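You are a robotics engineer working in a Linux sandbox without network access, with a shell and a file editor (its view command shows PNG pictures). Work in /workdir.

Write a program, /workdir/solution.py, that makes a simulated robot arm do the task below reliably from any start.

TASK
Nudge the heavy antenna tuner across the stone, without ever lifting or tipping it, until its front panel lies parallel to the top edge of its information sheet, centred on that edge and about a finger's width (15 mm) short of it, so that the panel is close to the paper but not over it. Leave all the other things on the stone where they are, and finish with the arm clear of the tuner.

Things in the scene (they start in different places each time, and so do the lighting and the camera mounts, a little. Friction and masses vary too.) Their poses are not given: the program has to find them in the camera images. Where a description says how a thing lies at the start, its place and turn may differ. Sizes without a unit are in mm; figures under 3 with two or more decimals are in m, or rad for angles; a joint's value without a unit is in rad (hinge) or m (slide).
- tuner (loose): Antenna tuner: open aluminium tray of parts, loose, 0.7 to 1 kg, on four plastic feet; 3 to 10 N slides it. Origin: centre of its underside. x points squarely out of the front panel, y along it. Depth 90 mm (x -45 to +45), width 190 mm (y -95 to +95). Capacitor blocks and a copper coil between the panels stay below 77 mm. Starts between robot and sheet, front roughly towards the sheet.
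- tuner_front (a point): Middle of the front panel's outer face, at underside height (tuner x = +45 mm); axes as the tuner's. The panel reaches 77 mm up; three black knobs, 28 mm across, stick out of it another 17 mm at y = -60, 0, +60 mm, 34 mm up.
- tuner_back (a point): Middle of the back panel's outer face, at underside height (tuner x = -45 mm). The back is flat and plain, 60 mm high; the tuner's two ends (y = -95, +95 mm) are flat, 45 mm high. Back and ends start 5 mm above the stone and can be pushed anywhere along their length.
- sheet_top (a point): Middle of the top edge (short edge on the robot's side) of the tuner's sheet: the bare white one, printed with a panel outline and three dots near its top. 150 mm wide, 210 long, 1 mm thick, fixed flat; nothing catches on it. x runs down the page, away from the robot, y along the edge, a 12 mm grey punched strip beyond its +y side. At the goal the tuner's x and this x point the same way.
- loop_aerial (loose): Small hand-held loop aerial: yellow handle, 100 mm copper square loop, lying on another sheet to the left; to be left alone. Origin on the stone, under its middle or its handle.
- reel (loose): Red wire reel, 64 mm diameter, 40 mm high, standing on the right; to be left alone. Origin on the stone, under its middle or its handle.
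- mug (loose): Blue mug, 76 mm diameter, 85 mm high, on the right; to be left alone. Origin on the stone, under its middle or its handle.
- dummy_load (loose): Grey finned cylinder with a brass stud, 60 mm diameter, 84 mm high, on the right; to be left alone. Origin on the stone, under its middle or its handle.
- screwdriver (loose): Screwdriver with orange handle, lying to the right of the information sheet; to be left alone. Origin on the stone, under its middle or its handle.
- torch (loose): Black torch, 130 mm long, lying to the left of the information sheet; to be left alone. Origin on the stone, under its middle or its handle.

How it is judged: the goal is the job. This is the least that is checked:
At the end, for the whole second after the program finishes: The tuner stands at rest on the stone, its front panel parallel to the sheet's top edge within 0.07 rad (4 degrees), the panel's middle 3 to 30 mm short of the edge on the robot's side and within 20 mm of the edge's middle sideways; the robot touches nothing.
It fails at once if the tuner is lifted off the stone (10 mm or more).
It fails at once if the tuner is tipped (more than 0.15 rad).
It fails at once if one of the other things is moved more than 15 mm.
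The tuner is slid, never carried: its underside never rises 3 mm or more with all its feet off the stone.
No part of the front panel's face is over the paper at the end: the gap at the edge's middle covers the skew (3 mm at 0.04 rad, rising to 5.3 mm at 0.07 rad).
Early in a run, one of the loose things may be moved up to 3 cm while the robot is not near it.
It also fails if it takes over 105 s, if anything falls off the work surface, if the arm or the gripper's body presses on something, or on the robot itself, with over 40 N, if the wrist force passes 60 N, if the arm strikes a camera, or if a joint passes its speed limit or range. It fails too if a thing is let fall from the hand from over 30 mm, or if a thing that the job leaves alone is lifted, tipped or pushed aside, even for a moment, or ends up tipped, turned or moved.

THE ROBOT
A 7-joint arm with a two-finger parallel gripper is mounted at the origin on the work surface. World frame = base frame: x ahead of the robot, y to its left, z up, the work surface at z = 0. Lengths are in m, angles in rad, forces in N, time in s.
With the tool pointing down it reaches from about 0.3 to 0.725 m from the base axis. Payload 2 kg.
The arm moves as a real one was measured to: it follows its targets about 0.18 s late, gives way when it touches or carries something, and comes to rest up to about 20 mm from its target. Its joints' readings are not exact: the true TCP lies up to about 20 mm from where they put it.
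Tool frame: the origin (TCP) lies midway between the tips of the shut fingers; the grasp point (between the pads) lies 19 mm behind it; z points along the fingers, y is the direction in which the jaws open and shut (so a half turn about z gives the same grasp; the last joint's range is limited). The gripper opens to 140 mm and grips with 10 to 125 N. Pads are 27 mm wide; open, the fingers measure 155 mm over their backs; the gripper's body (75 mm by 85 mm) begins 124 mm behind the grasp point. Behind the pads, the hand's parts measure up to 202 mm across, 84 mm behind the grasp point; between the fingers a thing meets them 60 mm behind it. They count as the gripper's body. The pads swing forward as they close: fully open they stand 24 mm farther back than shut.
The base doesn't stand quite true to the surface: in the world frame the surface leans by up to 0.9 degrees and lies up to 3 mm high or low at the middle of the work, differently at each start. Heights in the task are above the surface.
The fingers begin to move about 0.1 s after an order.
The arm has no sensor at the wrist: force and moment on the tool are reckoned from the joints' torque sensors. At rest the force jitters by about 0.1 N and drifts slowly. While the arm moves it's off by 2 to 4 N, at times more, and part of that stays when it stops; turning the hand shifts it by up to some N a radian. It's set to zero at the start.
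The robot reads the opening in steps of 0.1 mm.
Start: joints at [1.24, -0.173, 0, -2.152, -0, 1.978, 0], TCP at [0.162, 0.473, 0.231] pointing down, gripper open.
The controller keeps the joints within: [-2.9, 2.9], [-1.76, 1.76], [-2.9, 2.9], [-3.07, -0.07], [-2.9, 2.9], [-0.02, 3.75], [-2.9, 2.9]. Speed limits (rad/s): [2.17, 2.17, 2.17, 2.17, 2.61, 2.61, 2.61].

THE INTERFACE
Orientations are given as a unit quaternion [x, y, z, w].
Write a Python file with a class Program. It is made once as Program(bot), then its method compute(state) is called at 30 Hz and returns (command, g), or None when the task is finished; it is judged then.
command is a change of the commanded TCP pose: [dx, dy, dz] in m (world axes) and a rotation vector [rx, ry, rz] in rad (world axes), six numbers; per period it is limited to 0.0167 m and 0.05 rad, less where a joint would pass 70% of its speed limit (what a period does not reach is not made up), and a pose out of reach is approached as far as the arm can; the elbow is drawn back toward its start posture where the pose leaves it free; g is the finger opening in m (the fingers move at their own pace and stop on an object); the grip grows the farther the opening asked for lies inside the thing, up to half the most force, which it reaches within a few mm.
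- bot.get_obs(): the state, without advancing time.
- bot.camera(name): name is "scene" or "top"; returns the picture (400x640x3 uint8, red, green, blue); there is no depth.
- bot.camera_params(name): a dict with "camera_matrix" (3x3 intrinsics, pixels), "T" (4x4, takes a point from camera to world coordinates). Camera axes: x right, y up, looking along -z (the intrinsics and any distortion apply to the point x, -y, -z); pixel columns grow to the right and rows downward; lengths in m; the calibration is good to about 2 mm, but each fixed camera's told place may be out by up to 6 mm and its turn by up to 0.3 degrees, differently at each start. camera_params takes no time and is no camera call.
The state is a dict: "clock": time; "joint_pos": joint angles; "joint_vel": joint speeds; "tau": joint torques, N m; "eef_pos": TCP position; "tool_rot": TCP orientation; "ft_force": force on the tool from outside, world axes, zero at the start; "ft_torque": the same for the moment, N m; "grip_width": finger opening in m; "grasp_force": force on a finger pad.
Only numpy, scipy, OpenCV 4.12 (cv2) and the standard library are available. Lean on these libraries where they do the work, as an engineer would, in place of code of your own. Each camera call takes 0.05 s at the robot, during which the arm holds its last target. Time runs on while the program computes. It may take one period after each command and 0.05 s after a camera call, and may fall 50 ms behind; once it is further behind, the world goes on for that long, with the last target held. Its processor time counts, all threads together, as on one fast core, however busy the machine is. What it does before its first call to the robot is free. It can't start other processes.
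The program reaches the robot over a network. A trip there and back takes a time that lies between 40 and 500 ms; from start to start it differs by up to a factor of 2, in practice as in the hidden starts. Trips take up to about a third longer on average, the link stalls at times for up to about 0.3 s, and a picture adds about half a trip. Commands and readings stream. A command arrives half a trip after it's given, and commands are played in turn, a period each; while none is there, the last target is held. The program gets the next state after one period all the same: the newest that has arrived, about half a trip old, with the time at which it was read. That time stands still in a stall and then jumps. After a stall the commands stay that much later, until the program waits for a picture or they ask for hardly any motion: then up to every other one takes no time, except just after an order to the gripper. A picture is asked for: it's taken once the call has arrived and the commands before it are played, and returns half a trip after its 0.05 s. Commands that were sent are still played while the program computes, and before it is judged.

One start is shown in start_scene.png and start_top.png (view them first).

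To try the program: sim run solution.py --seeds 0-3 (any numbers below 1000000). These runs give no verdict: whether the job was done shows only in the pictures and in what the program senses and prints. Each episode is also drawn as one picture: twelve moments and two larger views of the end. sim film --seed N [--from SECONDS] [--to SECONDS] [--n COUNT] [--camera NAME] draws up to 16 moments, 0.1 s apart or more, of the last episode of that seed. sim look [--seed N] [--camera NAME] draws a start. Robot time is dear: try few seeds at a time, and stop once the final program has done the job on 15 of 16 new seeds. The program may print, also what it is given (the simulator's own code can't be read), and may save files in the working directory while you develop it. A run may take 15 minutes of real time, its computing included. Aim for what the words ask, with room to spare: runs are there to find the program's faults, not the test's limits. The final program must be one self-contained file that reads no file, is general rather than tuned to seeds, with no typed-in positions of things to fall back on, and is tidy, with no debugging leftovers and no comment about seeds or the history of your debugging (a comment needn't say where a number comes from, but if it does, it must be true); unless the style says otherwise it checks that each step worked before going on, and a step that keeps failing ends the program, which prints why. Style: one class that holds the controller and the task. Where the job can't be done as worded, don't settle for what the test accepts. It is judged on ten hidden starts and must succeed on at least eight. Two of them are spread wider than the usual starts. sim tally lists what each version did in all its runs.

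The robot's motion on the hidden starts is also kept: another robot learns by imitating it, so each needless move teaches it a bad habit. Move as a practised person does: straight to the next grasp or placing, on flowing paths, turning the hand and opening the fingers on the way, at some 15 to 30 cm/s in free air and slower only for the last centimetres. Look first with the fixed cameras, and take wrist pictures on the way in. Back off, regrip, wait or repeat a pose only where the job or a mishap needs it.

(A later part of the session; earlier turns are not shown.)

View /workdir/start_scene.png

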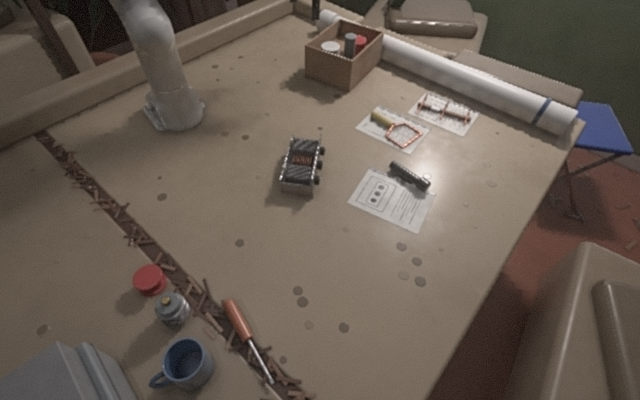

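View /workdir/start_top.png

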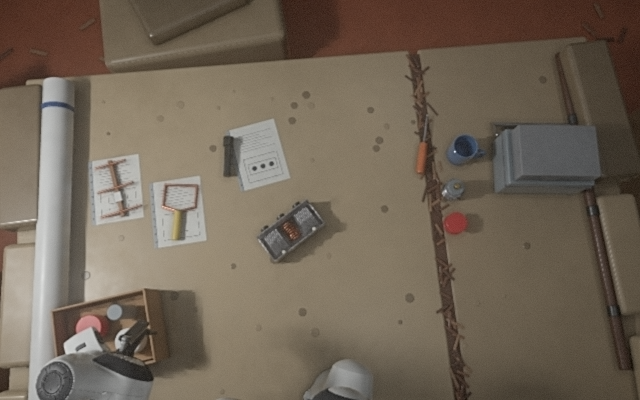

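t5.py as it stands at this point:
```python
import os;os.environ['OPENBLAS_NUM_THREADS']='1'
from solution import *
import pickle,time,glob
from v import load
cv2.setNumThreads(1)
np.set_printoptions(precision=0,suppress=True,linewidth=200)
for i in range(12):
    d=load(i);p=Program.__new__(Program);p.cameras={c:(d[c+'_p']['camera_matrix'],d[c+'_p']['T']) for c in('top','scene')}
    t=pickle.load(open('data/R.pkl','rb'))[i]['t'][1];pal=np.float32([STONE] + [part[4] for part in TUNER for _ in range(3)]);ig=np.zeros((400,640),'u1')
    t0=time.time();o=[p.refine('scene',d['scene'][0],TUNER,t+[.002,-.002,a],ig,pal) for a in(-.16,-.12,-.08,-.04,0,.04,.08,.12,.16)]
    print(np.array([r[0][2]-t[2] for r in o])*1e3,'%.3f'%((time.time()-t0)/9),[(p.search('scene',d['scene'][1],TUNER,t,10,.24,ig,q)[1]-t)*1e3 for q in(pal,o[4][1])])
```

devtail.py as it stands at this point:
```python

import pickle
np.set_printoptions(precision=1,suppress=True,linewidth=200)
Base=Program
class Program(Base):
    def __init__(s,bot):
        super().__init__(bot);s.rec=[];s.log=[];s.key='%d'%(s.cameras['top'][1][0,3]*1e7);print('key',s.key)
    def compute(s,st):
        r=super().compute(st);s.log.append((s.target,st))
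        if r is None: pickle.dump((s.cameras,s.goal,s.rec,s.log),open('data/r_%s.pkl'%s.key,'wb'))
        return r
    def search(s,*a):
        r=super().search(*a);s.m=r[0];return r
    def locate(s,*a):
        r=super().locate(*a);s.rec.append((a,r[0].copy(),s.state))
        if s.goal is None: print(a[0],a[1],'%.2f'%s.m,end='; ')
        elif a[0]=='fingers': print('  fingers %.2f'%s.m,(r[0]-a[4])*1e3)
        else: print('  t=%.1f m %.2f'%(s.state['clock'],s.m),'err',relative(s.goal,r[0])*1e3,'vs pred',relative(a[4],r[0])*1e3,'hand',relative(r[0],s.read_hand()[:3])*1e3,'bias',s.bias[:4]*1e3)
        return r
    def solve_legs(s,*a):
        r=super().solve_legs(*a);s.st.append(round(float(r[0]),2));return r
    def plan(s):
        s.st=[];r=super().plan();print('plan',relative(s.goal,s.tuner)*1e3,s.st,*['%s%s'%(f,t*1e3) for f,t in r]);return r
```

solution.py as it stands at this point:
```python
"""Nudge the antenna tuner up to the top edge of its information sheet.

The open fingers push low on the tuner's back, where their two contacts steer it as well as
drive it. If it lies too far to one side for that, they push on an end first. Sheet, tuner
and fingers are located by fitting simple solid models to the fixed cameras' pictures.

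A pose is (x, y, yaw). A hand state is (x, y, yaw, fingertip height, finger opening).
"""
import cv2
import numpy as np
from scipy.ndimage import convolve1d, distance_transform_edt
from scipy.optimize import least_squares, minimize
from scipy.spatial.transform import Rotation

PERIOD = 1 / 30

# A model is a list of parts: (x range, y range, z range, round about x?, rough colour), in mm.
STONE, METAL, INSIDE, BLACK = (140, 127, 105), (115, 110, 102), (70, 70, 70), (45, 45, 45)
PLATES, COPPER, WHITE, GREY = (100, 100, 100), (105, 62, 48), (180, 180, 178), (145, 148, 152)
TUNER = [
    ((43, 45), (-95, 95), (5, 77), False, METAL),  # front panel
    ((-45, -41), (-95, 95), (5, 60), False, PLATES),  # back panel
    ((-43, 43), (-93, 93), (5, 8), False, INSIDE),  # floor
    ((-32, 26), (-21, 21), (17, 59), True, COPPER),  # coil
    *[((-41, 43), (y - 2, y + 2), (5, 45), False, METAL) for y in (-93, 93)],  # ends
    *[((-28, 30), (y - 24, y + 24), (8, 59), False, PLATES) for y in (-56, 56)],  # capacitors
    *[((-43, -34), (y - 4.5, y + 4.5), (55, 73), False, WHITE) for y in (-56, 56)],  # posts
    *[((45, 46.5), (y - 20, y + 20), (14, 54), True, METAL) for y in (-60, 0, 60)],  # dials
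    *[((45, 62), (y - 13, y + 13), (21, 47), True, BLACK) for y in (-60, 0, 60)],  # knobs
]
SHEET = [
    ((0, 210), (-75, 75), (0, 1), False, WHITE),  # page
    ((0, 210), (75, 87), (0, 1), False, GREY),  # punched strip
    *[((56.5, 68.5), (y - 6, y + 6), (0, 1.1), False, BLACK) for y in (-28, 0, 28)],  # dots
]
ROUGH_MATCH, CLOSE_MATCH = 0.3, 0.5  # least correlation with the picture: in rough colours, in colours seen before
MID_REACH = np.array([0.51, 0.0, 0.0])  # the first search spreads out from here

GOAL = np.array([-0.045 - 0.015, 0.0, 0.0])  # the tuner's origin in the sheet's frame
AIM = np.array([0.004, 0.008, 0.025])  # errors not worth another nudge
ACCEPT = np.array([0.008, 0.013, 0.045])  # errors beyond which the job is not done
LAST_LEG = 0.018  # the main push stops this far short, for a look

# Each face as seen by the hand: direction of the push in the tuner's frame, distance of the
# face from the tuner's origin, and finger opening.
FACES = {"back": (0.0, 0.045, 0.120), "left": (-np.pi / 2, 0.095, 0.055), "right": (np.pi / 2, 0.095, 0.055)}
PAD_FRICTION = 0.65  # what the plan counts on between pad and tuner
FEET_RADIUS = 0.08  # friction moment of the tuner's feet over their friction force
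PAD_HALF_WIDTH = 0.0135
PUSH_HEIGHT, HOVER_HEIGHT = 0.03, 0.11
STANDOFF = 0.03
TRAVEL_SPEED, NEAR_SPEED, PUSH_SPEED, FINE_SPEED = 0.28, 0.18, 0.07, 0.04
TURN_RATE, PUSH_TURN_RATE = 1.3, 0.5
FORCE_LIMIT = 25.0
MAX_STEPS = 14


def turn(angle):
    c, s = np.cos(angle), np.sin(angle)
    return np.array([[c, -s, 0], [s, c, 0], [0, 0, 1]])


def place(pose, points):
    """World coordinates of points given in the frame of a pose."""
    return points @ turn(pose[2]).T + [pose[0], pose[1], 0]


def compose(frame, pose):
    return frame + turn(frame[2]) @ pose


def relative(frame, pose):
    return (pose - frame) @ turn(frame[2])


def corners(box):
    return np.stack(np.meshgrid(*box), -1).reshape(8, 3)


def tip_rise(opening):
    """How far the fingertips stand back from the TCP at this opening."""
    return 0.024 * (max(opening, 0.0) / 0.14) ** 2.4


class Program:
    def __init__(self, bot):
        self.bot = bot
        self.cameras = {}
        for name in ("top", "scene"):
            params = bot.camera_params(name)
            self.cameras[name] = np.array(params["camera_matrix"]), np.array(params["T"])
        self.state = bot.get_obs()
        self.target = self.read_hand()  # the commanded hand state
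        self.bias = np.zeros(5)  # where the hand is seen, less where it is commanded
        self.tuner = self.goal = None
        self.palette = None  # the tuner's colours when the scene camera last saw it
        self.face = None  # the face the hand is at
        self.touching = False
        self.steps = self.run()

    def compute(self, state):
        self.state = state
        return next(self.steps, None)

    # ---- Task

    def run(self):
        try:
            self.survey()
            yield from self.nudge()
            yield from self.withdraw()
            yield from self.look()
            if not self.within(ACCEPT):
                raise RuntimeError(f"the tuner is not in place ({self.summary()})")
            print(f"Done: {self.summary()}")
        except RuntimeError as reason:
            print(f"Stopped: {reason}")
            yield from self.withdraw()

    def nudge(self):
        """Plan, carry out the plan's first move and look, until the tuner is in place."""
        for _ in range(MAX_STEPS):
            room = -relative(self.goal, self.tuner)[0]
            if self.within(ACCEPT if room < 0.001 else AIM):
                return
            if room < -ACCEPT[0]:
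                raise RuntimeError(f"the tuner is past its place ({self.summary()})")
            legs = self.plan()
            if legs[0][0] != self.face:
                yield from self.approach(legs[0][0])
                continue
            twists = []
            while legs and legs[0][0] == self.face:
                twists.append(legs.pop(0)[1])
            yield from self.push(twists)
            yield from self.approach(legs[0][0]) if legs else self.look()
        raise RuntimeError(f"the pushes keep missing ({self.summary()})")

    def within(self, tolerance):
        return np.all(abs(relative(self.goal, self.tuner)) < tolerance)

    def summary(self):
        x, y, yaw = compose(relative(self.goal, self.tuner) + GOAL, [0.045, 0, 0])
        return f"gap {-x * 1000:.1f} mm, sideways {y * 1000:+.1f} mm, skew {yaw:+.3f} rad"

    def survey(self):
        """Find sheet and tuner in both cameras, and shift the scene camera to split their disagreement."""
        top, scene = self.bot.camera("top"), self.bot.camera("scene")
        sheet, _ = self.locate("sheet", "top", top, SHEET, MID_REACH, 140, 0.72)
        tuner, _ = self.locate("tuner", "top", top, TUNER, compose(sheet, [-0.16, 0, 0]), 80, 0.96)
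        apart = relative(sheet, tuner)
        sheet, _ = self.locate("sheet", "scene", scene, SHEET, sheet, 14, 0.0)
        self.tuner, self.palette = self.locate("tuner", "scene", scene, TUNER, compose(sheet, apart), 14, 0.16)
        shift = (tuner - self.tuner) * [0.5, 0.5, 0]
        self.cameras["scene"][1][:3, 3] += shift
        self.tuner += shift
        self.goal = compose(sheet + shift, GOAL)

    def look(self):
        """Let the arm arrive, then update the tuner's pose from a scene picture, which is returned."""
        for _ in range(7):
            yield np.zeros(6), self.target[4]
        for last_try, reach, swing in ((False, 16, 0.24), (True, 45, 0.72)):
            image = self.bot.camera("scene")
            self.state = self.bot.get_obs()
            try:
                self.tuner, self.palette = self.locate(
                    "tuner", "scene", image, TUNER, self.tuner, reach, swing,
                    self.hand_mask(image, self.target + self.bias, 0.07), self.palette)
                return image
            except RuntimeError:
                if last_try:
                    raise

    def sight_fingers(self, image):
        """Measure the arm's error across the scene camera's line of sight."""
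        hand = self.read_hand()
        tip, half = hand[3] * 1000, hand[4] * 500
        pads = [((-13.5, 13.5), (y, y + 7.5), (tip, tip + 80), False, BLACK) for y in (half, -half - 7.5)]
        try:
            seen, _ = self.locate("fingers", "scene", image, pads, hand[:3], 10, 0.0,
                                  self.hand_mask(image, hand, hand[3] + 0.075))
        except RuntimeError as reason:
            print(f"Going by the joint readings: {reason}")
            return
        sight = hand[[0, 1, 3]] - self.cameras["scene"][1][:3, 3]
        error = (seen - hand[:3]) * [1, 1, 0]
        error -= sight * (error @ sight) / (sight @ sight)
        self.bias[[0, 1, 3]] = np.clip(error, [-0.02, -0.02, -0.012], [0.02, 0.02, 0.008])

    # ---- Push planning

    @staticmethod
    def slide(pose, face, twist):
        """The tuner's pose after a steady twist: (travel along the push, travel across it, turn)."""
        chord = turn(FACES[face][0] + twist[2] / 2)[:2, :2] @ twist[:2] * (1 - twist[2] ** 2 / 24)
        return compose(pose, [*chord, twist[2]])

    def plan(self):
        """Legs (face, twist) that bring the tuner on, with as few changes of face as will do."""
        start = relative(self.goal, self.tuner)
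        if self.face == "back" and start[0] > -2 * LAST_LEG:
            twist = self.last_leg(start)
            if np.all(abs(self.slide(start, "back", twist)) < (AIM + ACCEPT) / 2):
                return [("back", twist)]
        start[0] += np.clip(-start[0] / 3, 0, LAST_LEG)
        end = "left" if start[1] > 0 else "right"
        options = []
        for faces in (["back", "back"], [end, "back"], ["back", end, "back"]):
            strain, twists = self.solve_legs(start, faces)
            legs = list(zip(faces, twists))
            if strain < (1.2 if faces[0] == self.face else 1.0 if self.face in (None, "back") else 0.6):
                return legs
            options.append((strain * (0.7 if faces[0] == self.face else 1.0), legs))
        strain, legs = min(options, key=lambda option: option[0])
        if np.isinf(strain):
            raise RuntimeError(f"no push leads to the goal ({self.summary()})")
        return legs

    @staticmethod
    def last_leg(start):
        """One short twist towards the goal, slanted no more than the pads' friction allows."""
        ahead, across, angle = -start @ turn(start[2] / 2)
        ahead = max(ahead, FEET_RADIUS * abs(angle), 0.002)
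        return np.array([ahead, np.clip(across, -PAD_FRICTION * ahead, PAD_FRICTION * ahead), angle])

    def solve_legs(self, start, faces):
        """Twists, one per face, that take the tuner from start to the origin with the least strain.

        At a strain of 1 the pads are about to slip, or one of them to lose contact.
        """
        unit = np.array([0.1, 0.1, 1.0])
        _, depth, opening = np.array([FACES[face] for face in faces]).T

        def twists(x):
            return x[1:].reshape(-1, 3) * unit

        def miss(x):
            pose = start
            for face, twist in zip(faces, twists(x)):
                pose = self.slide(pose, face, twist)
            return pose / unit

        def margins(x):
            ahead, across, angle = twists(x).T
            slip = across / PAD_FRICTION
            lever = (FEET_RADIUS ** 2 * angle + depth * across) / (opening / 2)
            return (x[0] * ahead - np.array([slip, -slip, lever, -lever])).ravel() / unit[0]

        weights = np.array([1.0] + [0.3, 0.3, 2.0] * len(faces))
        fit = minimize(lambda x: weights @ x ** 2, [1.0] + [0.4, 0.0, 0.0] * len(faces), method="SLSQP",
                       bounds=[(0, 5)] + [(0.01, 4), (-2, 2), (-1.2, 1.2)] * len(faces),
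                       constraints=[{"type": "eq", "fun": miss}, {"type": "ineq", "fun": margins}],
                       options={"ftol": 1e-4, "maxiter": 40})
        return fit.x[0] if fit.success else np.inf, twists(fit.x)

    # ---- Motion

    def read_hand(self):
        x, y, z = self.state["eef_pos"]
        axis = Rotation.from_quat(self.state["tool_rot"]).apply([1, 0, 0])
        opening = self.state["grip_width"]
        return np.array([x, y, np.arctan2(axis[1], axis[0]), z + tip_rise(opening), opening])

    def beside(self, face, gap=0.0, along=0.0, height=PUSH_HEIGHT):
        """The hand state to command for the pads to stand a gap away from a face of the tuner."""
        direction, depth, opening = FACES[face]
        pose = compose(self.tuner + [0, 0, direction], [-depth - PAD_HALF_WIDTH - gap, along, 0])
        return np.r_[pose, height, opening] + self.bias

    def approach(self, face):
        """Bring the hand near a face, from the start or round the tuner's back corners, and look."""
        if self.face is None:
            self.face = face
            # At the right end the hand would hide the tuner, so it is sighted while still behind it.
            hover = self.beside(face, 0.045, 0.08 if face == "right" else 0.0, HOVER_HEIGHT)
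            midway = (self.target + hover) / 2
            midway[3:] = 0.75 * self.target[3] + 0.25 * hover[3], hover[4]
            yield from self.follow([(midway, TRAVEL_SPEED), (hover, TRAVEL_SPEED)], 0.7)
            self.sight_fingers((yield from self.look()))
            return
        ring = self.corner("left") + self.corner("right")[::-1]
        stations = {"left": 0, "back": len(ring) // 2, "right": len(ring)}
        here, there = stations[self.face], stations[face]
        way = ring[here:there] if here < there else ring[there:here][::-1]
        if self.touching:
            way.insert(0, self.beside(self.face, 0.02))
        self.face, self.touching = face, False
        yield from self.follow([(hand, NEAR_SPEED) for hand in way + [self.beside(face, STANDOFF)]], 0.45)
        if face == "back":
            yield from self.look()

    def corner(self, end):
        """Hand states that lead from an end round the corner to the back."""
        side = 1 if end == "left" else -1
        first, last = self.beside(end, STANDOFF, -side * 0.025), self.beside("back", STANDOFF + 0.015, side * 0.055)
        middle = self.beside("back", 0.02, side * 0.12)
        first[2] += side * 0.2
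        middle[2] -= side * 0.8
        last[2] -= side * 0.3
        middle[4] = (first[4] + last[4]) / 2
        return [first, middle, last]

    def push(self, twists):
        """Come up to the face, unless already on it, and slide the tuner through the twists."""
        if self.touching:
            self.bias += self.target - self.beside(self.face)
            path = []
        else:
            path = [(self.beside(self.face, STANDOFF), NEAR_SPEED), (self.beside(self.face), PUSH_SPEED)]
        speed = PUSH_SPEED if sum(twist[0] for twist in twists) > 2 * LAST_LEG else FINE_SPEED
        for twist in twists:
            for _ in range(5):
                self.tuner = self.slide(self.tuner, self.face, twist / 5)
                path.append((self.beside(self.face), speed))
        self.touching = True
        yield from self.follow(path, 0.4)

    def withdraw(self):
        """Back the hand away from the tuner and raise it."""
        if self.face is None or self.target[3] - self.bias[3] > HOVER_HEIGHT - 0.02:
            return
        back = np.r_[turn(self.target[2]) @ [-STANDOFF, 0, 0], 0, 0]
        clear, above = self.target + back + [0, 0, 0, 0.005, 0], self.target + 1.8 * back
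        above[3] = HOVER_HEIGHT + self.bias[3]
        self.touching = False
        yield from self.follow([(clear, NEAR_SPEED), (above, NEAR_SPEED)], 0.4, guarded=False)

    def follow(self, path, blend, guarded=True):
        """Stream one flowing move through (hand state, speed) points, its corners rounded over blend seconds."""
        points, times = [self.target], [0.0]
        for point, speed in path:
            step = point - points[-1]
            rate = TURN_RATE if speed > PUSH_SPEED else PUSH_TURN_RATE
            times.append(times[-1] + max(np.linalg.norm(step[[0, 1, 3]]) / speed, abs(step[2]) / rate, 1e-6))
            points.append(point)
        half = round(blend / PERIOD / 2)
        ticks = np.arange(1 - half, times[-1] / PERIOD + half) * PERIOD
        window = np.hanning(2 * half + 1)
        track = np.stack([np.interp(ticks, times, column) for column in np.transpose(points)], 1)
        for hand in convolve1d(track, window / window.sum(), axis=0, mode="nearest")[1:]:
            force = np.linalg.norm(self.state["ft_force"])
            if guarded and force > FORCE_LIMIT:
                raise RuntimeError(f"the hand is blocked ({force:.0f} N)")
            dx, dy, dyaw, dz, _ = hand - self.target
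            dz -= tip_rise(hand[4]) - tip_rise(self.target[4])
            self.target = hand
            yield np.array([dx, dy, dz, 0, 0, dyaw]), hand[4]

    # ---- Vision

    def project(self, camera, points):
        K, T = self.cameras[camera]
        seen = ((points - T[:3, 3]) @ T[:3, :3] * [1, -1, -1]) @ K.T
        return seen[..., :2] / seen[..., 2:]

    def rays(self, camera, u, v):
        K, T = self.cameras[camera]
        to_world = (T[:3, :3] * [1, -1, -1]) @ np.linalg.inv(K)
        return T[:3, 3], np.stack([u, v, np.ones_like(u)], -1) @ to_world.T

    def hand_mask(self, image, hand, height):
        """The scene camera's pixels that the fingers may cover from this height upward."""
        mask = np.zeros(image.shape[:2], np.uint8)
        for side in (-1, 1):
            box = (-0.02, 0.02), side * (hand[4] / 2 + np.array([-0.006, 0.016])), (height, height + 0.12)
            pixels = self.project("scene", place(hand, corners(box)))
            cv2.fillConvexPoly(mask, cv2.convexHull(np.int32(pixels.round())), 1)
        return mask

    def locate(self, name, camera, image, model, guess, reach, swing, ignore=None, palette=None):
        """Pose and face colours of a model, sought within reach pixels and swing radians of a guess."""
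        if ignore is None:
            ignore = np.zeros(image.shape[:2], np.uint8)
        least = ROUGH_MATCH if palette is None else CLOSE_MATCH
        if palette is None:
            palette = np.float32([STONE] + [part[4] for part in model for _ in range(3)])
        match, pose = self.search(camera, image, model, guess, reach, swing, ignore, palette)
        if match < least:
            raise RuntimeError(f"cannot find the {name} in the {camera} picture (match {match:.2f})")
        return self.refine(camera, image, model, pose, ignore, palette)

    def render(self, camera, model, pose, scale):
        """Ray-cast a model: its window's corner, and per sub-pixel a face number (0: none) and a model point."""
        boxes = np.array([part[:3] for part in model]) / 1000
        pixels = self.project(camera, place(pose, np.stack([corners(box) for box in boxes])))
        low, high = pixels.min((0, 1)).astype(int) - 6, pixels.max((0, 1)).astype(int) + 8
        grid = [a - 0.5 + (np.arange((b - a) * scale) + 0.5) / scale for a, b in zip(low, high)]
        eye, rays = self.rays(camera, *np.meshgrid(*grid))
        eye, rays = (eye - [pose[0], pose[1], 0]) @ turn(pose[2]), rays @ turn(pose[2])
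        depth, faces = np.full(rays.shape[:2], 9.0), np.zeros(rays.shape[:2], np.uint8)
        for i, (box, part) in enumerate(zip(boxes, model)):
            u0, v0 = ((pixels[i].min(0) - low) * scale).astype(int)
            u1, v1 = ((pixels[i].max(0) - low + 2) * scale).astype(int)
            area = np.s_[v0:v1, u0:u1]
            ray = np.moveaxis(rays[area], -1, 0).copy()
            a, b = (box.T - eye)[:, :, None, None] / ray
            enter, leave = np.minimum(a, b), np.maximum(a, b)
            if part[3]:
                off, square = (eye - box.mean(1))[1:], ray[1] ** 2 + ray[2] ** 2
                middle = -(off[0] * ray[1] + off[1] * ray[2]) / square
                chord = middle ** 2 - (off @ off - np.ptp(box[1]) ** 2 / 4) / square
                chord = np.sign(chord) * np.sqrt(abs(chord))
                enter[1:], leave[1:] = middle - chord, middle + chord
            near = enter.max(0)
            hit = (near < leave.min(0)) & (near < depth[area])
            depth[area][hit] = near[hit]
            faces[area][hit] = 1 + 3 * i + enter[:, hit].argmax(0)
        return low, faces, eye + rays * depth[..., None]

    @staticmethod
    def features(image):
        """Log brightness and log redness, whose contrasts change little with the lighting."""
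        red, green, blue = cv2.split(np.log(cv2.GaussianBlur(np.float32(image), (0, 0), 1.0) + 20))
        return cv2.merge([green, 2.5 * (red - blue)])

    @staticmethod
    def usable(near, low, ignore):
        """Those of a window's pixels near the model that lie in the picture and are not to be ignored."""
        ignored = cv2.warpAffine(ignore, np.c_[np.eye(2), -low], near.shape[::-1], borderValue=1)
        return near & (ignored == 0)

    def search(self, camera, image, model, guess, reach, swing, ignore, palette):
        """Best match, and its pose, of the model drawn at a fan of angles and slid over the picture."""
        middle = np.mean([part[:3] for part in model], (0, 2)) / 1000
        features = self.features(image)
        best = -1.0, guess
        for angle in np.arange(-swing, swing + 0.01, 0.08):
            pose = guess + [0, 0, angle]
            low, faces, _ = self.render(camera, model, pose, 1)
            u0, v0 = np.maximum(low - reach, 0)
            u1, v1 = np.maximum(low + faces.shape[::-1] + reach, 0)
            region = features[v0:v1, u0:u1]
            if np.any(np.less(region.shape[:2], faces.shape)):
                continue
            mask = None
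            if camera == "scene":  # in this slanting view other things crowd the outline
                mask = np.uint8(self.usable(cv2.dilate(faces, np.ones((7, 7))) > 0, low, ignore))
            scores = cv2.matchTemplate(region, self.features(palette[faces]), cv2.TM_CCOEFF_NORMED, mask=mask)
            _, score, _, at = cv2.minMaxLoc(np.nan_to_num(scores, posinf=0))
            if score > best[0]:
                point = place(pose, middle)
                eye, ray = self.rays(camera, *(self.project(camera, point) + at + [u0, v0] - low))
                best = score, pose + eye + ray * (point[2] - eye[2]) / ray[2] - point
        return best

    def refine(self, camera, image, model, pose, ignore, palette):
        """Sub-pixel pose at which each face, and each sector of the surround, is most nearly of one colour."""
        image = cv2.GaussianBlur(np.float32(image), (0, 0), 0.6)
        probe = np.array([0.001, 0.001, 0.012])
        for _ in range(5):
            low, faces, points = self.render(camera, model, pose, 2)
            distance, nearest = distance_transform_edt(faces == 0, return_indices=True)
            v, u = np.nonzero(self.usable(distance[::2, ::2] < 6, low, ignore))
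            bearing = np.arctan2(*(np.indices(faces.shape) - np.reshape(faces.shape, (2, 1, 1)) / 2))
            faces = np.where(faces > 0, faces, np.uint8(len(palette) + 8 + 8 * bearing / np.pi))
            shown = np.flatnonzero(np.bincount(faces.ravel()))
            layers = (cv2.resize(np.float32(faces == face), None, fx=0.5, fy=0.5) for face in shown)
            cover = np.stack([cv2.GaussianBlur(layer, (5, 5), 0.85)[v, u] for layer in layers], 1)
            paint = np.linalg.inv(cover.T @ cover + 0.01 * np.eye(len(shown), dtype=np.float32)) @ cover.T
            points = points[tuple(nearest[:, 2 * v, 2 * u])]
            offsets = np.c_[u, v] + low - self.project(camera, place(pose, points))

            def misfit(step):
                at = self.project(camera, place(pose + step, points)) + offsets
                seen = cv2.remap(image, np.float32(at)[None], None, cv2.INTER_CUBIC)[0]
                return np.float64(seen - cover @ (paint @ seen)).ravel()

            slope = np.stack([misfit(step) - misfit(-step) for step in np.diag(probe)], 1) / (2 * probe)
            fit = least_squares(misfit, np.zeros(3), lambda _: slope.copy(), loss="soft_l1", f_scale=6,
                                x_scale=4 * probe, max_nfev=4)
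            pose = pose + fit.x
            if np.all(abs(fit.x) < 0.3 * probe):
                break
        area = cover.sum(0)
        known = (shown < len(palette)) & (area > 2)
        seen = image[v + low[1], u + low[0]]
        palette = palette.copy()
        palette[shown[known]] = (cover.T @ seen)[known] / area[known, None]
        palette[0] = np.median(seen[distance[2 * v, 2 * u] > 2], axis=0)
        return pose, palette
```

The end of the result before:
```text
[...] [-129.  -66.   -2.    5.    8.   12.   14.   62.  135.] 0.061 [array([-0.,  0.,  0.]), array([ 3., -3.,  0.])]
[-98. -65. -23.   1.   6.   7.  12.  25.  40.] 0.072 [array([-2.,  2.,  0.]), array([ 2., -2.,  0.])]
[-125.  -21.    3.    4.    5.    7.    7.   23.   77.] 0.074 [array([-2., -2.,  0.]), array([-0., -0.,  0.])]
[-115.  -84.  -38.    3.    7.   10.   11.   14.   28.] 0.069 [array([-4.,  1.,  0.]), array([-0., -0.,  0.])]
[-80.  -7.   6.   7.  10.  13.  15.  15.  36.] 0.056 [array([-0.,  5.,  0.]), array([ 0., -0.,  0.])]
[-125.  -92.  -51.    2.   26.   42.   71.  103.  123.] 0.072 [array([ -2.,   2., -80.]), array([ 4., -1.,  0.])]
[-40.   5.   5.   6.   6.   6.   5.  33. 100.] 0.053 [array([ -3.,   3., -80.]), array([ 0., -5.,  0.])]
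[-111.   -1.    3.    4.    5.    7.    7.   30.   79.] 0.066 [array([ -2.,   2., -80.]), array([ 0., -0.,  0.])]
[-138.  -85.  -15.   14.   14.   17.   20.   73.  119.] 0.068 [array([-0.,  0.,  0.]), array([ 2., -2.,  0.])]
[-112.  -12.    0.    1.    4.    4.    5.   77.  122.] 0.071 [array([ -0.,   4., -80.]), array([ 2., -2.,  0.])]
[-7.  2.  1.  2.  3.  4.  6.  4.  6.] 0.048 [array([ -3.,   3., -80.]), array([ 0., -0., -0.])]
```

```bash
cd /workdir; python3 - <<'E'
s=open('solution.py').read()
a=s.index("            def misfit(step)");b=s.index("        area = cover.sum(0)")
s=s[:a]+'''            def misfit(step):
                at = self.project(camera, place(pose + step * unit, points)) + offsets
                seen = cv2.remap(image, np.float32(at)[None], None, cv2.INTER_CUBIC)[0]
                return np.sqrt(6 ** 2 + (seen - cover @ (paint @ seen)) ** 2).mean()

            fit = minimize(misfit, np.zeros(3), method="Nelder-Mead",
                           options={"initial_simplex": np.eye(4, 3) - 0.25, "xatol": 0.08, "fatol": 1, "maxfev": 70})
            pose = pose + fit.x * unit
            if np.all(abs(fit.x) < 0.3):
                break
'''+s[b:]
s=s.replace("probe = np.array([0.001, 0.001, 0.012])\n        for _ in range(5)","unit = np.array([0.002, 0.002, 0.03])\n        for _ in range(4)").replace("least_squares, ","")
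open('solution.py','w').write(s)
E
python3 t5.py | cut -c1-75
```

```text
[2. 1. 2. 3. 1. 0. 2. 3. 3.] 0.042 [array([ -5.,   6., -80.]), array([ 0., 
[3. 4. 6. 4. 5. 6. 7. 7. 7.] 0.042 [array([-0.,  0.,  0.]), array([-0.,  0.
[  9. -49.   4.   7.   5.   6.   8.   7.   7.] 0.049 [array([-2.,  2.,  0.]
[5. 6. 3. 3. 4. 5. 4. 7. 6.] 0.052 [array([-2., -2.,  0.]), array([-0., -0.
[ 6.  7.  7.  5.  8.  9. 11.  8. 11.] 0.050 [array([-4.,  1.,  0.]), array(
[ 9.  6.  6.  9.  8. 10. 11. 12. 13.] 0.039 [array([-0.,  5.,  0.]), array(
[19. 32. 28. 29. 30. 31. 33. 34. 33.] 0.056 [array([ -2.,   2., -80.]), arr
[6. 7. 6. 5. 4. 6. 5. 9. 7.] 0.044 [array([ -3.,   3., -80.]), array([ 0., 
[4. 4. 5. 5. 5. 5. 4. 5. 6.] 0.048 [array([ -2.,   2., -80.]), array([ 0., 
[17.  2. 16. 16. 15. 16. 16. 18. 14.] 0.053 [array([-0.,  0.,  0.]), array(
[3. 4. 3. 2. 4. 3. 2. 2. 3.] 0.050 [array([ -0.,   4., -80.]), array([ 2., 
[5. 3. 4. 2. 3. 5. 3. 4. 4.] 0.037 [array([ -3.,   3., -80.]), array([ 0.,
```

```bash
cd /workdir; cat >> devtail.py <<'E'
    def run(s):
        yield from super().run();print('T',s.state['clock'])
        h=s.target.copy();h[3]=.15;g=h.copy();g[:2]=.3,.2
        yield from s.follow([(h,.28),(g,.28)],.5)
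        for _ in range(6):yield np.zeros(6),g[4]
        im=s.bot.camera('top');sh=Base.locate(s,'','top',im,SHEET,compose(s.goal,-GOAL),14,0)[0];t=Base.locate(s,'','top',im,TUNER,s.tuner,14,.16)[0]
        print('TOPCHECK',compose(relative(sh,t),[.045,0,0])*1e3)
E
cat > dev.sh <<'E'
cat solution.py devtail.py > dev.py; sim run dev.py --seeds $1
E
sh dev.sh 0-3
```

```text
seed 0: ran (20.39 s, 1.06 s of it while the program computed)
  peaks (forces smoothed over 0.04 s; joint_speed as a share of its limit): {'wrist_N': 3.58, 'joint_speed': 0.57}
  printed:
    key 2562588
    sheet top 0.98; tuner top 0.87; sheet scene 0.93; tuner scene 0.53; plan [-87.5  66.8 200.4] [1.47, 0.17] left[  64.4    7.  -150.9] back[ 54.4  -5.1 -49.6]
      t=4.7 m 0.74 err [-87.8  67.  209.2] vs pred [-0.3  0.3  8.8] hand [   -4.2   144.8 -1556.9] bias [0. 0. 0. 0.]
      fingers 0.61 [ -8.5  -0.5 -25.7]
    plan [-87.8  67.  209.2] [1.49, 0.17] left[  65.3    7.3 -155.8] back[ 54.   -4.7 -53.4]
      t=9.5 m 0.62 err [-71.9   3.4  58. ] vs pred [0.2 0.1 4.6] hand [-96.   -3.  -25.7] bias [-7.2 -2.6  0.   2.1]
    plan [-71.9   3.4  58. ] [0.18] back[ 26.7  -1.6 -34.3] back[ 27.1  -3.2 -23.7]
      t=11.8 m 0.69 err [-40.8   0.1   6.2] vs pred [-22.8   0.1   6.2] hand [-45.9  -5.8 -13.1] bias [-7.2 -2.6  0.   2.1]
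    plan [-40.8   0.1   6.2] [0.03] back[13.9 -0.  -3.6] back[13.3 -0.1 -2.6]
      t=13.6 m 0.65 err [-13.6  -0.1  -4.2] vs pred [-0.  -0.1 -4.2] hand [-46.4  -6.6 -11.3] bias [15.1 -7.7 -6.2  2.1]
    plan [-13.6  -0.1  -4.2] [] back[13.6  0.1  4.2]
      t=15.1 m 0.67 err [-0.   0.2 -3.7] vs pred [-0.   0.2 -3.7] hand [-46.6  -7.   -8.7] bias [15.  -7.9 -2.   2.1]
      t=16.8 m 0.71 err [ -0.5   0.6 -10. ] vs pred [-0.5  0.4 -6.3] hand [-87.9  -4.9  25.2] bias [15.  -7.9 -2.   2.1]
    Done: gap 15.5 mm, sideways +0.2 mm, skew -0.010 rad
    T 16.7833
    TOPCHECK [-17.1   0.2   2.3]
seed 1: ran (13.6 s, 0.9 s of it while the program computed)
  peaks (forces smoothed over 0.04 s; joint_speed as a share of its limit): {'wrist_N': 3.48, 'joint_speed': 0.27}
  printed:
    key 2574831
    sheet top 0.95; tuner top 0.83; sheet scene 0.96; tuner scene 0.62; plan [-109.8  -12.   -74.8] [0.25] back[45.5  7.3 54. ] back[46.   7.4 20.8]
      t=3.8 m 0.83 err [-110.1  -11.9  -76. ] vs pred [-0.2  0.1 -1.2] hand [-108.9   -1.8   10. ] bias [0. 0. 0. 0.]
      fingers 0.69 [-2.   6.3 25.3]
    plan [-110.1  -11.9  -76. ] [0.25] back[45.6  7.3 53.9] back[46.1  7.4 22.1]
      t=7.0 m 0.81 err [-31.6  -3.1   2.7] vs pred [-13.6  -3.1   2.7] hand [-48.6   4.7 -15. ] bias [0.5 4.2 0.  2.8]
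    plan [-31.6  -3.1   2.7] [] back[31.6  3.1 -2.7]
      t=8.7 m 0.81 err [-0.4  0.6  5.1] vs pred [-0.4  0.6  5.1] hand [-48.5   4.1 -12.2] bias [13.  10.4 -2.7  2.8]
      t=10.3 m 0.83 err [-0.6  1.1  2.7] vs pred [-0.2  0.5 -2.3] hand [-89.    9.7  -9.5] bias [13.  10.4 -2.7  2.8]
    Done: gap 15.6 mm, sideways +1.3 mm, skew +0.003 rad
    T 10.2667
    TOPCHECK [-16.    1.7  -1.5]
seed 2: ran (15.4 s, 1.11 s of it while the program computed)
  peaks (forces smoothed over 0.04 s; joint_speed as a share of its limit): {'wrist_N': 4.01, 'joint_speed': 0.28}
  printed:
    key 2457186
    sheet top 0.94; tuner top 0.87; sheet scene 0.94; tuner scene 0.57; plan [ -93.7   36.9 -401.2] [0.38] back[ 42.8 -10.6 190.7] back[ 39.5  -9.8 210.5]
      t=4.5 m 0.75 err [ -94.2   37.3 -407.7] vs pred [-0.6  0.2 -6.5] hand [-107.3   -7.8   29.6] bias [0. 0. 0. 0.]
      fingers 0.56 [ 45.5 -16.9 521.2]
    plan [ -94.2   37.3 -407.7] [0.38] back[ 42.9 -10.6 195.1] back[ 40.   -9.9 212.6]
      t=8.0 m 0.64 err [-12.5   3.4 -10.7] vs pred [  5.5   3.4 -10.7] hand [-50.4  -1.1 -12.2] bias [ 20.   -2.2   0.  -12. ]
    plan [-12.5   3.4 -10.7] [] back[12.6 -3.3 10.7]
      t=9.5 m 0.75 err [-0.2  2.4 -2.5] vs pred [-0.2  2.4 -2.5] hand [-50.6  -2.4  -5.7] bias [ 13.9  -5.   10.7 -12. ]
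      t=11.2 m 0.76 err [-0.2  2.3 -4.5] vs pred [ 0.1 -0.1 -2. ] hand [-90.3  -2.5  13.7] bias [ 13.9  -5.   10.7 -12. ]
    Done: gap 15.2 mm, sideways +2.1 mm, skew -0.005 rad
    T 11.2083
    TOPCHECK [-21.    0.9   2.3]
seed 3: ran (16.31 s, 1.08 s of it while the program computed)
  peaks (forces smoothed over 0.04 s; joint_speed as a share of its limit): {'wrist_N': 4.36, 'joint_speed': 0.27}
  printed:
    key 2398908
    sheet top 0.96; tuner top 0.86; sheet scene 0.94; tuner scene 0.61; plan [-118.8   -9.9 -315.5] [0.52] back[ 45.2   5.5 180.1] back[ 54.5  18.3 135.4]
      t=4.8 m 0.74 err [-118.8   -9.8 -317.4] vs pred [-0.   0.  -1.9] hand [-111.4   -1.2   -7.4] bias [0. 0. 0. 0.]
      fingers 0.59 [-1.6  3.2  0.2]
    plan [-118.8   -9.8 -317.4] [0.52] back[ 45.1   5.5 181.2] back[ 54.6  18.4 136.2]
      t=8.3 m 0.78 err [-32.3  -0.8 -10.3] vs pred [-14.3  -0.8 -10.3] hand [-51.5  -0.3  -8.2] bias [-0.4  2.5  0.   1.5]
    plan [-32.3  -0.8 -10.3] [] back[32.3  1.  10.3]
      t=10.3 m 0.79 err [-1.   4.3  4.5] vs pred [-1.   4.3  4.5] hand [-50.6  -1.5  -6.5] bias [13.8  3.5 10.3  1.5]
      t=12.1 m 0.82 err [-0.9  4.1  4.3] vs pred [ 0.1 -0.2 -0.2] hand [-89.5  -1.  -13.2] bias [13.8  3.5 10.3  1.5]
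    Done: gap 15.9 mm, sideways +4.3 mm, skew +0.004 rad
    T 12.0583
    TOPCHECK [-19.2   6.9  12.6]
seed 0 drawn, picture: /workdir/pics/film_21_0.png
seed 1 drawn, picture: /workdir/pics/film_21_1.png
seed 2 drawn, picture: /workdir/pics/film_21_2.png
seed 3 drawn, picture: /workdir/pics/film_21_3.png
4 run
```

```bash
cd /workdir; python3 - <<'E'
s=open('solution.py').read()
def cut(a,b,new):
    global s
    i=s.index(a);j=s.index(b,i);s=s[:i]+new+s[j:]
def rep(a,b):
    global s
    assert a in s,a
    s=s.replace(a,b)
rep("Sheet, tuner\nand fingers are located","Sheet and\ntuner are located")
cut("AIM = ","\n# Each face",'''TOLERANCE = np.array([0.006, 0.010, 0.035])
LAST_LEG = 0.02  # the main push stops this far short, for a look
''')
rep("PAD_HALF_WIDTH = 0.0135\n","PUSH_OFFSET = 0.002  # commanded TCP behind a pushed face: half a pad's width less the arm's shortfall\nMAX_SLIP = 0.025  # farther along the back than this, a finger is about to leave it\n")
rep("STANDOFF = 0.03\n","STANDOFF, HOVER_STANDOFF = 0.035, 0.05\n")
cut("        self.bias = np.zeros(5)","        self.tuner = self.goal","")
rep("        self.touching = False\n        self.steps","        self.touching = False\n        self.seat = np.zeros(3)  # the hand's commanded pose on the back, relative to the nominal one\n        self.steps")
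cut("            yield from self.withdraw()\n            yield from self.look()","            print(f\"Done","")
cut("    def nudge","    def summary",'''    def nudge(self):
        """Plan, carry out the plan's first move and look, until the tuner is in place and the hand clear."""
        for _ in range(MAX_STEPS):
            if self.in_place():
                if self.raised():
                    return
                yield from self.withdraw()
            else:
                yield from self.carry_out(self.plan())
            self.look()
        raise RuntimeError(f"the pushes keep missing ({self.summary()})")

    def carry_out(self, legs):
        """Follow a plan as far as the next point at which a look is needed."""
        if legs[0][0] != self.face or abs(self.seat[1]) > MAX_SLIP:
            yield from self.approach(legs[0][0])
            return
        twists = []
        while legs and legs[0][0] == self.face:
            twists.append(legs.pop(0)[1])
        yield from self.push(twists)
        if legs:
            yield from self.approach(legs[0][0])
        elif self.in_place():
            yield from self.withdraw()

    def in_place(self):
        return np.all(abs(relative(self.goal, self.tuner)) < TOLERANCE)

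''')
cut("    def survey","    # ---- Push planning",'''    def survey(self):
        """Find sheet and tuner in both cameras, and split the difference where the two disagree."""
        top, scene = self.bot.camera("top"), self.bot.camera("scene")
        top_sheet, _ = self.locate("sheet", "top", top, SHEET, MID_REACH, 140, 0.72)
        top_tuner, _ = self.locate("tuner", "top", top, TUNER, compose(top_sheet, [-0.16, 0, 0]), 80, 0.96)
        apart = relative(top_sheet, top_tuner)
        sheet, _ = self.locate("sheet", "scene", scene, SHEET, top_sheet, 14, 0.0)
        tuner, self.palette = self.locate("tuner", "scene", scene, TUNER, compose(sheet, apart), 14, 0.0)
        shift = (top_sheet - sheet) * [0.5, 0.5, 0]
        misreading = np.clip((relative(sheet, tuner) - apart) * [0.5, 0.5, 0], -0.003, 0.003)
        self.cameras["scene"][1][:3, 3] += shift
        self.tuner = tuner + shift
        self.goal = compose(sheet + shift, GOAL + misreading)

    def look(self):
        """Update the tuner's pose from the scene camera, whose view of it the arm leaves free."""
        def find(reach, swing):
            image = self.bot.camera("scene")
            return self.locate("tuner", "scene", image, TUNER, self.tuner, reach, swing,
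                               self.hand_mask(image), self.palette)

        try:
            self.tuner, self.palette = find(20, 0.24)
        except RuntimeError:
            self.tuner, self.palette = find(45, 0.72)
        if self.touching:
            self.seat = compose(self.seat, relative(self.beside("back")[:3], self.target[:3]))

''')
rep("(AIM + ACCEPT) / 2","0.8 * TOLERANCE")
rep("        start[0] += np.clip(-start[0] / 3, 0, LAST_LEG)\n","        start[0] = min(start[0] + LAST_LEG, start[0] * 2 / 3, -0.003)\n")
rep('''        start = relative(self.goal, self.tuner)
''','''        start = relative(self.goal, self.tuner)
        if start[0] > TOLERANCE[0]:
            raise RuntimeError(f"the tuner is past its place ({self.summary()})")
''')
cut("    def beside","    def corner(self",'''    def raised(self):
        return self.target[3] > HOVER_HEIGHT - 0.01

    def beside(self, face, gap=0.0, along=0.0, height=PUSH_HEIGHT):
        """The hand state a gap short of pushing on a face of the tuner."""
        direction, depth, opening = FACES[face]
        pose = compose(self.tuner + [0, 0, direction], [-depth - PUSH_OFFSET - gap, along, 0])
        return np.r_[compose(pose, self.seat) if face == "back" else pose, height, opening]

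    def let_go(self):
        """Leave the face, keeping what the contact showed of the arm's error along the push."""
        self.touching = False
        self.seat[1:] = 0

    def approach(self, face):
        """Bring the hand near a face, from the start or round the tuner's back corners."""
        # At the right end the hand would hide the tuner, so it stops for the look a little before.
        if self.face is None:
            hover = self.beside(face, HOVER_STANDOFF, 0.08 if face == "right" else 0.0, HOVER_HEIGHT)
            midway = (self.target + hover) / 2
            midway[3:] = 0.75 * self.target[3] + 0.25 * hover[3], hover[4]
            self.face = face
            yield from self.follow([(midway, TRAVEL_SPEED), (hover, TRAVEL_SPEED)], 0.7)
            return
        way = [self.beside(self.face, 0.025)] if self.touching else []
        self.let_go()
        ring = self.corner("left") + self.corner("right")[::-1]
        stations = {"left": 0, "back": len(ring) // 2, "right": len(ring)}
        here, there = stations[self.face], stations[face]
        way += ring[here:there] if here < there else ring[there:here][::-1]
        if face == "right":
            way[-1] = self.beside(face, STANDOFF, 0.06)
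        else:
            way.append(self.beside(face, STANDOFF))
        self.face = face
        yield from self.follow([(hand, NEAR_SPEED) for hand in way], 0.45)

''')
rep('''        first, last = self.beside(end, STANDOFF, -side * 0.025), self.beside("back", STANDOFF + 0.015, side * 0.055)
        middle = self.beside("back", 0.02, side * 0.12)
''','''        first = self.beside(end, STANDOFF + 0.005, -side * 0.025)
        middle = self.beside("back", 0.03, side * 0.12)
        last = self.beside("back", STANDOFF + 0.018, side * 0.055)
''')
cut("        if self.touching:\n            self.bias","            path = [(self.beside","        path = []\n        if not self.touching:\n")
rep('''        yield from self.follow(path, 0.4)
''','''        yield from self.follow(path, 0.4)
        for _ in range(round(ARM_LAG / PERIOD)):
            yield np.zeros(6), self.target[4]
''')
rep("PERIOD = 1 / 30\n","PERIOD = 1 / 30\nARM_LAG = 0.2\n")
cut("        if self.face is None or self.target[3]","        yield from self.follow([(clear",'''        if self.raised():
            return
        back = np.r_[turn(self.target[2]) @ [-STANDOFF, 0, 0], 0, 0]
        clear, above = self.target + back, self.target + 1.8 * back
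        above[3] = HOVER_HEIGHT
        self.let_go()
''')
cut("    def hand_mask","            cv2.fillConvexPoly",'''    def hand_mask(self, image):
        """The scene camera's pixels that the fingers may cover where they rise above the tuner."""
        mask = np.zeros(image.shape[:2], np.uint8)
        for side in (-1, 1):
            box = (-0.025, 0.015), side * (self.target[4] / 2 + np.array([-0.006, 0.016])), (0.07, 0.19)
            pixels = self.project("scene", place(self.target, corners(box)))
''')
open('solution.py','w').write(s)
s=open('devtail.py').read();rep("'bias',s.bias[:4]*1e3","'seat',s.seat*1e3");open('devtail.py','w').write(s)
E
grep -n "bias\|AIM\|ACCEPT" solution.py; sh dev.sh 4-11
```

```text
seed 4: ran (14.06 s, 0.75 s of it while the program computed)
  peaks (forces smoothed over 0.04 s; joint_speed as a share of its limit): {'wrist_N': 3.72, 'joint_speed': 0.28}
  printed:
    key 2530198
    sheet top 0.96; tuner top 0.86; sheet scene 0.94; tuner scene 0.57; plan [ -95.3  -18.5 -303.8] [0.74] back[ 31.9   9.1 157.6] back[ 41.   19.8 146.1]
      t=3.8 m 0.73 err [ -95.2  -18.6 -305.6] vs pred [ 0.1 -0.1 -1.8] hand [-138.6   11.3  157.1] seat [0. 0. 0.]
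    plan [ -95.2  -18.6 -305.6] [0.75] back[ 31.7   9.1 158.4] back[ 41.   19.9 147.2]
      t=6.9 m 0.68 err [-31.9   3.2 -26.2] vs pred [-11.9   3.2 -26.2] hand [-47.3 -11.9  -9. ] seat [0. 0. 0.]
    plan [-31.9   3.2 -26.2] [] back[31.9 -2.8 26.2]
      t=9.7 m 0.72 err [-1.2  5.  11.3] vs pred [-1.2  5.  11.3] hand [-65.3  -5.7  12.1] seat [12.  0.  0.]
    Done: gap 16.2 mm, sideways +5.5 mm, skew +0.011 rad
    T 9.725
    TOPCHECK [-18.1   5.9  16.9]
seed 5: ran (13.44 s, 0.65 s of it while the program computed)
  peaks (forces smoothed over 0.04 s; joint_speed as a share of its limit): {'wrist_N': 3.11, 'joint_speed': 0.35}
  printed:
    key 2487358
    sheet top 0.92; tuner top 0.77; sheet scene 0.94; tuner scene 0.60; plan [-121.4  -19.8 -412. ] [0.75] back[ 43.4  12.4 217.4] back[ 54.2  26.3 194.6]
      t=3.4 m 0.77 err [-121.6  -19.7 -410.9] vs pred [-0.2 -0.1  1.1] hand [-132.     6.5  184. ] seat [0. 0. 0.]
    plan [-121.6  -19.7 -410.9] [0.75] back[ 43.6  12.5 216.9] back[ 54.2  26.3 194. ]
      t=6.7 m 0.66 err [-24.8   4.8  -2.2] vs pred [-4.8  4.8 -2.2] hand [-54.7 -12.4 -35.3] seat [0. 0. 0.]
    plan [-24.8   4.8  -2.2] [] back[24.8 -4.8  2.2]
      t=9.3 m 0.81 err [-2.   3.6  6.9] vs pred [-2.   3.6  6.9] hand [-63.6  -5.   -6.3] seat [4.8 0.  0. ]
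    Done: gap 17.0 mm, sideways +3.9 mm, skew +0.007 rad
    T 9.2833
    TOPCHECK [-20.2   5.6  -6.6]
seed 6: ran (13.15 s, 0.78 s of it while the program computed)
  peaks (forces smoothed over 0.04 s; joint_speed as a share of its limit): {'wrist_N': 3.09, 'joint_speed': 0.27}
  printed:
    key 2918701
    sheet top 0.93; tuner top 0.86; sheet scene 0.85; tuner scene 0.52; plan [ -76.6   20.8 -157. ] [0.38] back[34.3 -8.5 27.9] back[ 24.4  -6.  129.1]
      t=3.6 m 0.69 err [ -76.9   21.2 -157.8] vs pred [-0.4  0.3 -0.8] hand [-135.    43.1  157. ] seat [0. 0. 0.]
    plan [ -76.9   21.2 -157.8] [0.38] back[34.6 -8.7 27. ] back[ 24.4  -6.1 130.8]
      t=6.5 m 0.69 err [-23.6   4.   -5.3] vs pred [-3.6  4.  -5.3] hand [-51.2  -4.7 -19. ] seat [0. 0. 0.]
    plan [-23.6   4.   -5.3] [] back[23.6 -4.   5.3]
      t=9.0 m 0.71 err [0.1 2.5 1.5] vs pred [0.1 2.5 1.5] hand [-81.6  -7.   -6.1] seat [3.6 0.  0. ]
    Done: gap 14.9 mm, sideways +2.5 mm, skew +0.002 rad
    T 9.025
    TOPCHECK [-15.7   2.7  15.9]
seed 7: ran (17.19 s, 0.72 s of it while the program computed)
  peaks (forces smoothed over 0.04 s; joint_speed as a share of its limit): {'wrist_N': 2.93, 'joint_speed': 0.59}
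  printed:
    key 2244713
    sheet top 0.98; tuner top 0.82; sheet scene 0.91; tuner scene 0.54; plan [-110.3   58.9  286.3] [1.21, 0.2] left[  62.2    8.3 -177. ] back[  69.9   -3.5 -109.3]
      t=3.7 m 0.82 err [-110.1   59.   282. ] vs pred [ 0.2 -0.  -4.3] hand [  -25.4   161.4 -1323.9] seat [0. 0. 0.]
    plan [-110.1   59.   282. ] [1.2, 0.2] left[  61.9    8.1 -174.8] back[  70.1   -3.7 -107.2]
      t=8.4 m 0.69 err [-86.2  -9.7 131.4] vs pred [  2.9 -10.   24.2] hand [ -92.2   37.1 -186.5] seat [0. 0. 0.]
    plan [-86.2  -9.7 131.4] [0.15] back[ 33.3   3.2 -68.9] back[ 33.5   2.3 -62.5]
      t=10.9 m 0.70 err [-24.   -0.4  39.9] vs pred [-4.  -0.4 39.9] hand [-49.4  -1.3 -11.5] seat [0. 0. 0.]
    plan [-24.   -0.4  39.9] [] back[ 24.   -0.1 -39.9]
      t=13.4 m 0.71 err [-0.5  0.3 -7.6] vs pred [-0.5  0.3 -7.6] hand [-67.9   5.1 -16.7] seat [4. 0. 0.]
    Done: gap 15.5 mm, sideways -0.0 mm, skew -0.008 rad
    T 13.4167
    TOPCHECK [-19.7   1.3 -17.4]
seed 8: ran (13.91 s, 0.69 s of it while the program computed)
  peaks (forces smoothed over 0.04 s; joint_speed as a share of its limit): {'wrist_N': 3.66, 'joint_speed': 0.26}
  printed:
    key 2783180
    sheet top 0.96; tuner top 0.86; sheet scene 0.92; tuner scene 0.53; plan [ -80.9  -16.3 -124.4] [0.51] back[30.4 10.  73.9] back[29.6  9.7 50.4]
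      t=4.0 m 0.74 err [ -80.9  -16.2 -122.2] vs pred [0.  0.  2.1] hand [-145.7   73.4  158.7] seat [0. 0. 0.]
    plan [ -80.9  -16.2 -122.2] [0.5] back[30.4  9.9 73.5] back[29.6  9.7 48.7]
      t=7.0 m 0.72 err [-18.   -2.5 -15.2] vs pred [  2.   -2.5 -15.2] hand [-63.1  -3.4 -11. ] seat [0. 0. 0.]
    plan [-18.   -2.5 -15.2] [] back[18.   2.6 15.2]
      t=9.4 m 0.73 err [-0.1  2.7 -6. ] vs pred [-0.1  2.7 -6. ] hand [-79.4  -4.    2.7] seat [-2.1  0.   0. ]
    Done: gap 15.1 mm, sideways +2.4 mm, skew -0.006 rad
    T 9.4333
    TOPCHECK [-17.2   4.  -11.9]
seed 9: ran (18.32 s, 0.78 s of it while the program computed)
  peaks (forces smoothed over 0.04 s; joint_speed as a share of its limit): {'wrist_N': 2.43, 'joint_speed': 0.64}
  printed:
    key 2642875
    sheet top 0.96; tuner top 0.84; sheet scene 0.96; tuner scene 0.66; plan [-88.8  66.5 379.4] [1.92, 0.23] left[  80.1   12.  -257.8] back[  37.8    5.7 -121.6]
      t=3.7 m 0.85 err [-88.8  66.3 378.1] vs pred [-0.1 -0.1 -1.3] hand [  -12.3   191.6 -1345.7] seat [0. 0. 0.]
    plan [-88.8  66.3 378.1] [1.91, 0.23] left[  80.    11.9 -256.3] back[  38.     5.7 -121.8]
      t=8.7 m 0.83 err [-51.   -7.2 164.5] vs pred [ 6.6 -0.  42.7] hand [-106.2   49.3 -295.7] seat [0. 0. 0.]
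    plan [-51.   -7.2 164.5] [0.41] back[ 16.1   4.3 -91.3] back[ 18.5   0.4 -73.1]
      t=11.2 m 0.83 err [-16.1  -3.1  26.7] vs pred [ 0.9 -3.1 26.7] hand [-58.7   0.7   4. ] seat [0. 0. 0.]
    plan [-16.1  -3.1  26.7] [] back[ 16.2   2.8 -26.7]
      t=13.6 m 0.82 err [-0.4  0.2 -3.8] vs pred [-0.4  0.2 -3.8] hand [-71.9   2.6 -17.6] seat [-0.8  0.   0. ]
    Done: gap 15.4 mm, sideways +0.1 mm, skew -0.004 rad
    T 13.625
    TOPCHECK [-16.6   1.3  -9.9]
seed 10: ran (14.82 s, 0.63 s of it while the program computed)
  peaks (forces smoothed over 0.04 s; joint_speed as a share of its limit): {'wrist_N': 4.11, 'joint_speed': 0.3}
  printed:
    key 2909688
    sheet top 0.96; tuner top 0.81; sheet scene 0.91; tuner scene 0.64; plan [-99.  -58.4 305.3] [0.65] back[ 60.9  25.7 -34.6] back[  29.9   12.6 -270.7]
      t=4.0 m 0.80 err [-99.1 -58.4 304.8] vs pred [-0.1  0.1 -0.5] hand [-124.    46.3   77.8] seat [0. 0. 0.]
    plan [-99.1 -58.4 304.8] [0.65] back[ 61.   25.7 -34.4] back[  29.9   12.6 -270.4]
      t=7.5 m 0.66 err [-24.1  -7.9  24.7] vs pred [-4.1 -7.9 24.7] hand [-62.9 -10.9 124.7] seat [0. 0. 0.]
    plan [-24.1  -7.9  24.7] [] back[ 24.2   7.6 -24.7]
      t=10.3 m 0.73 err [-2.2  2.  -6. ] vs pred [-2.2  2.  -6. ] hand [-70.6  10.8  -6. ] seat [4.3 0.  0. ]
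    Done: gap 17.2 mm, sideways +1.8 mm, skew -0.006 rad
    T 10.35
    TOPCHECK [-19.    0.3 -16. ]
seed 11: ran (13.44 s, 0.44 s of it while the program computed)
  peaks (forces smoothed over 0.04 s; joint_speed as a share of its limit): {'wrist_N': 1.93, 'joint_speed': 0.34}
  printed:
    key 2363125
    sheet top 0.98; tuner top 0.82; sheet scene 0.92; tuner scene 0.56; plan [-116.7   69.  -342.6] [0.58] back[ 75.7 -28.4  52.8] back[ 36.  -13.5 289.9]
      t=3.1 m 0.65 err [-116.9   69.2 -342.7] vs pred [-0.2  0.1 -0.1] hand [-131.3    4.2  235.9] seat [0. 0. 0.]
    plan [-116.9   69.2 -342.7] [0.58] back[ 75.9 -28.5  52.5] back[ 36.1 -13.5 290.2]
      t=6.8 m 0.62 err [-25.7  11.4  -2.9] vs pred [-5.7 11.4 -2.9] hand [ -56.3   -4.  -102.7] seat [0. 0. 0.]
    plan [-25.7  11.4  -2.9] [] back[ 25.8 -11.3   2.9]
      t=9.7 m 0.76 err [-2.   3.8  2.8] vs pred [-2.   3.8  2.8] hand [-72.3 -10.2  14. ] seat [5.8 0.  0. ]
    Done: gap 17.0 mm, sideways +3.9 mm, skew +0.003 rad
    T 9.7
    TOPCHECK [-17.5   4.6   3.5]
seed 4 drawn, picture: /workdir/pics/film_29_4.png
seed 5 drawn, picture: /workdir/pics/film_29_5.png
seed 6 drawn, picture: /workdir/pics/film_29_6.png
seed 7 drawn, picture: /workdir/pics/film_29_7.png
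seed 8 drawn, picture: /workdir/pics/film_29_8.png
seed 9 drawn, picture: /workdir/pics/film_29_9.png
seed 10 drawn, picture: /workdir/pics/film_29_10.png
seed 11 drawn, picture: /workdir/pics/film_29_11.png
8 run
```

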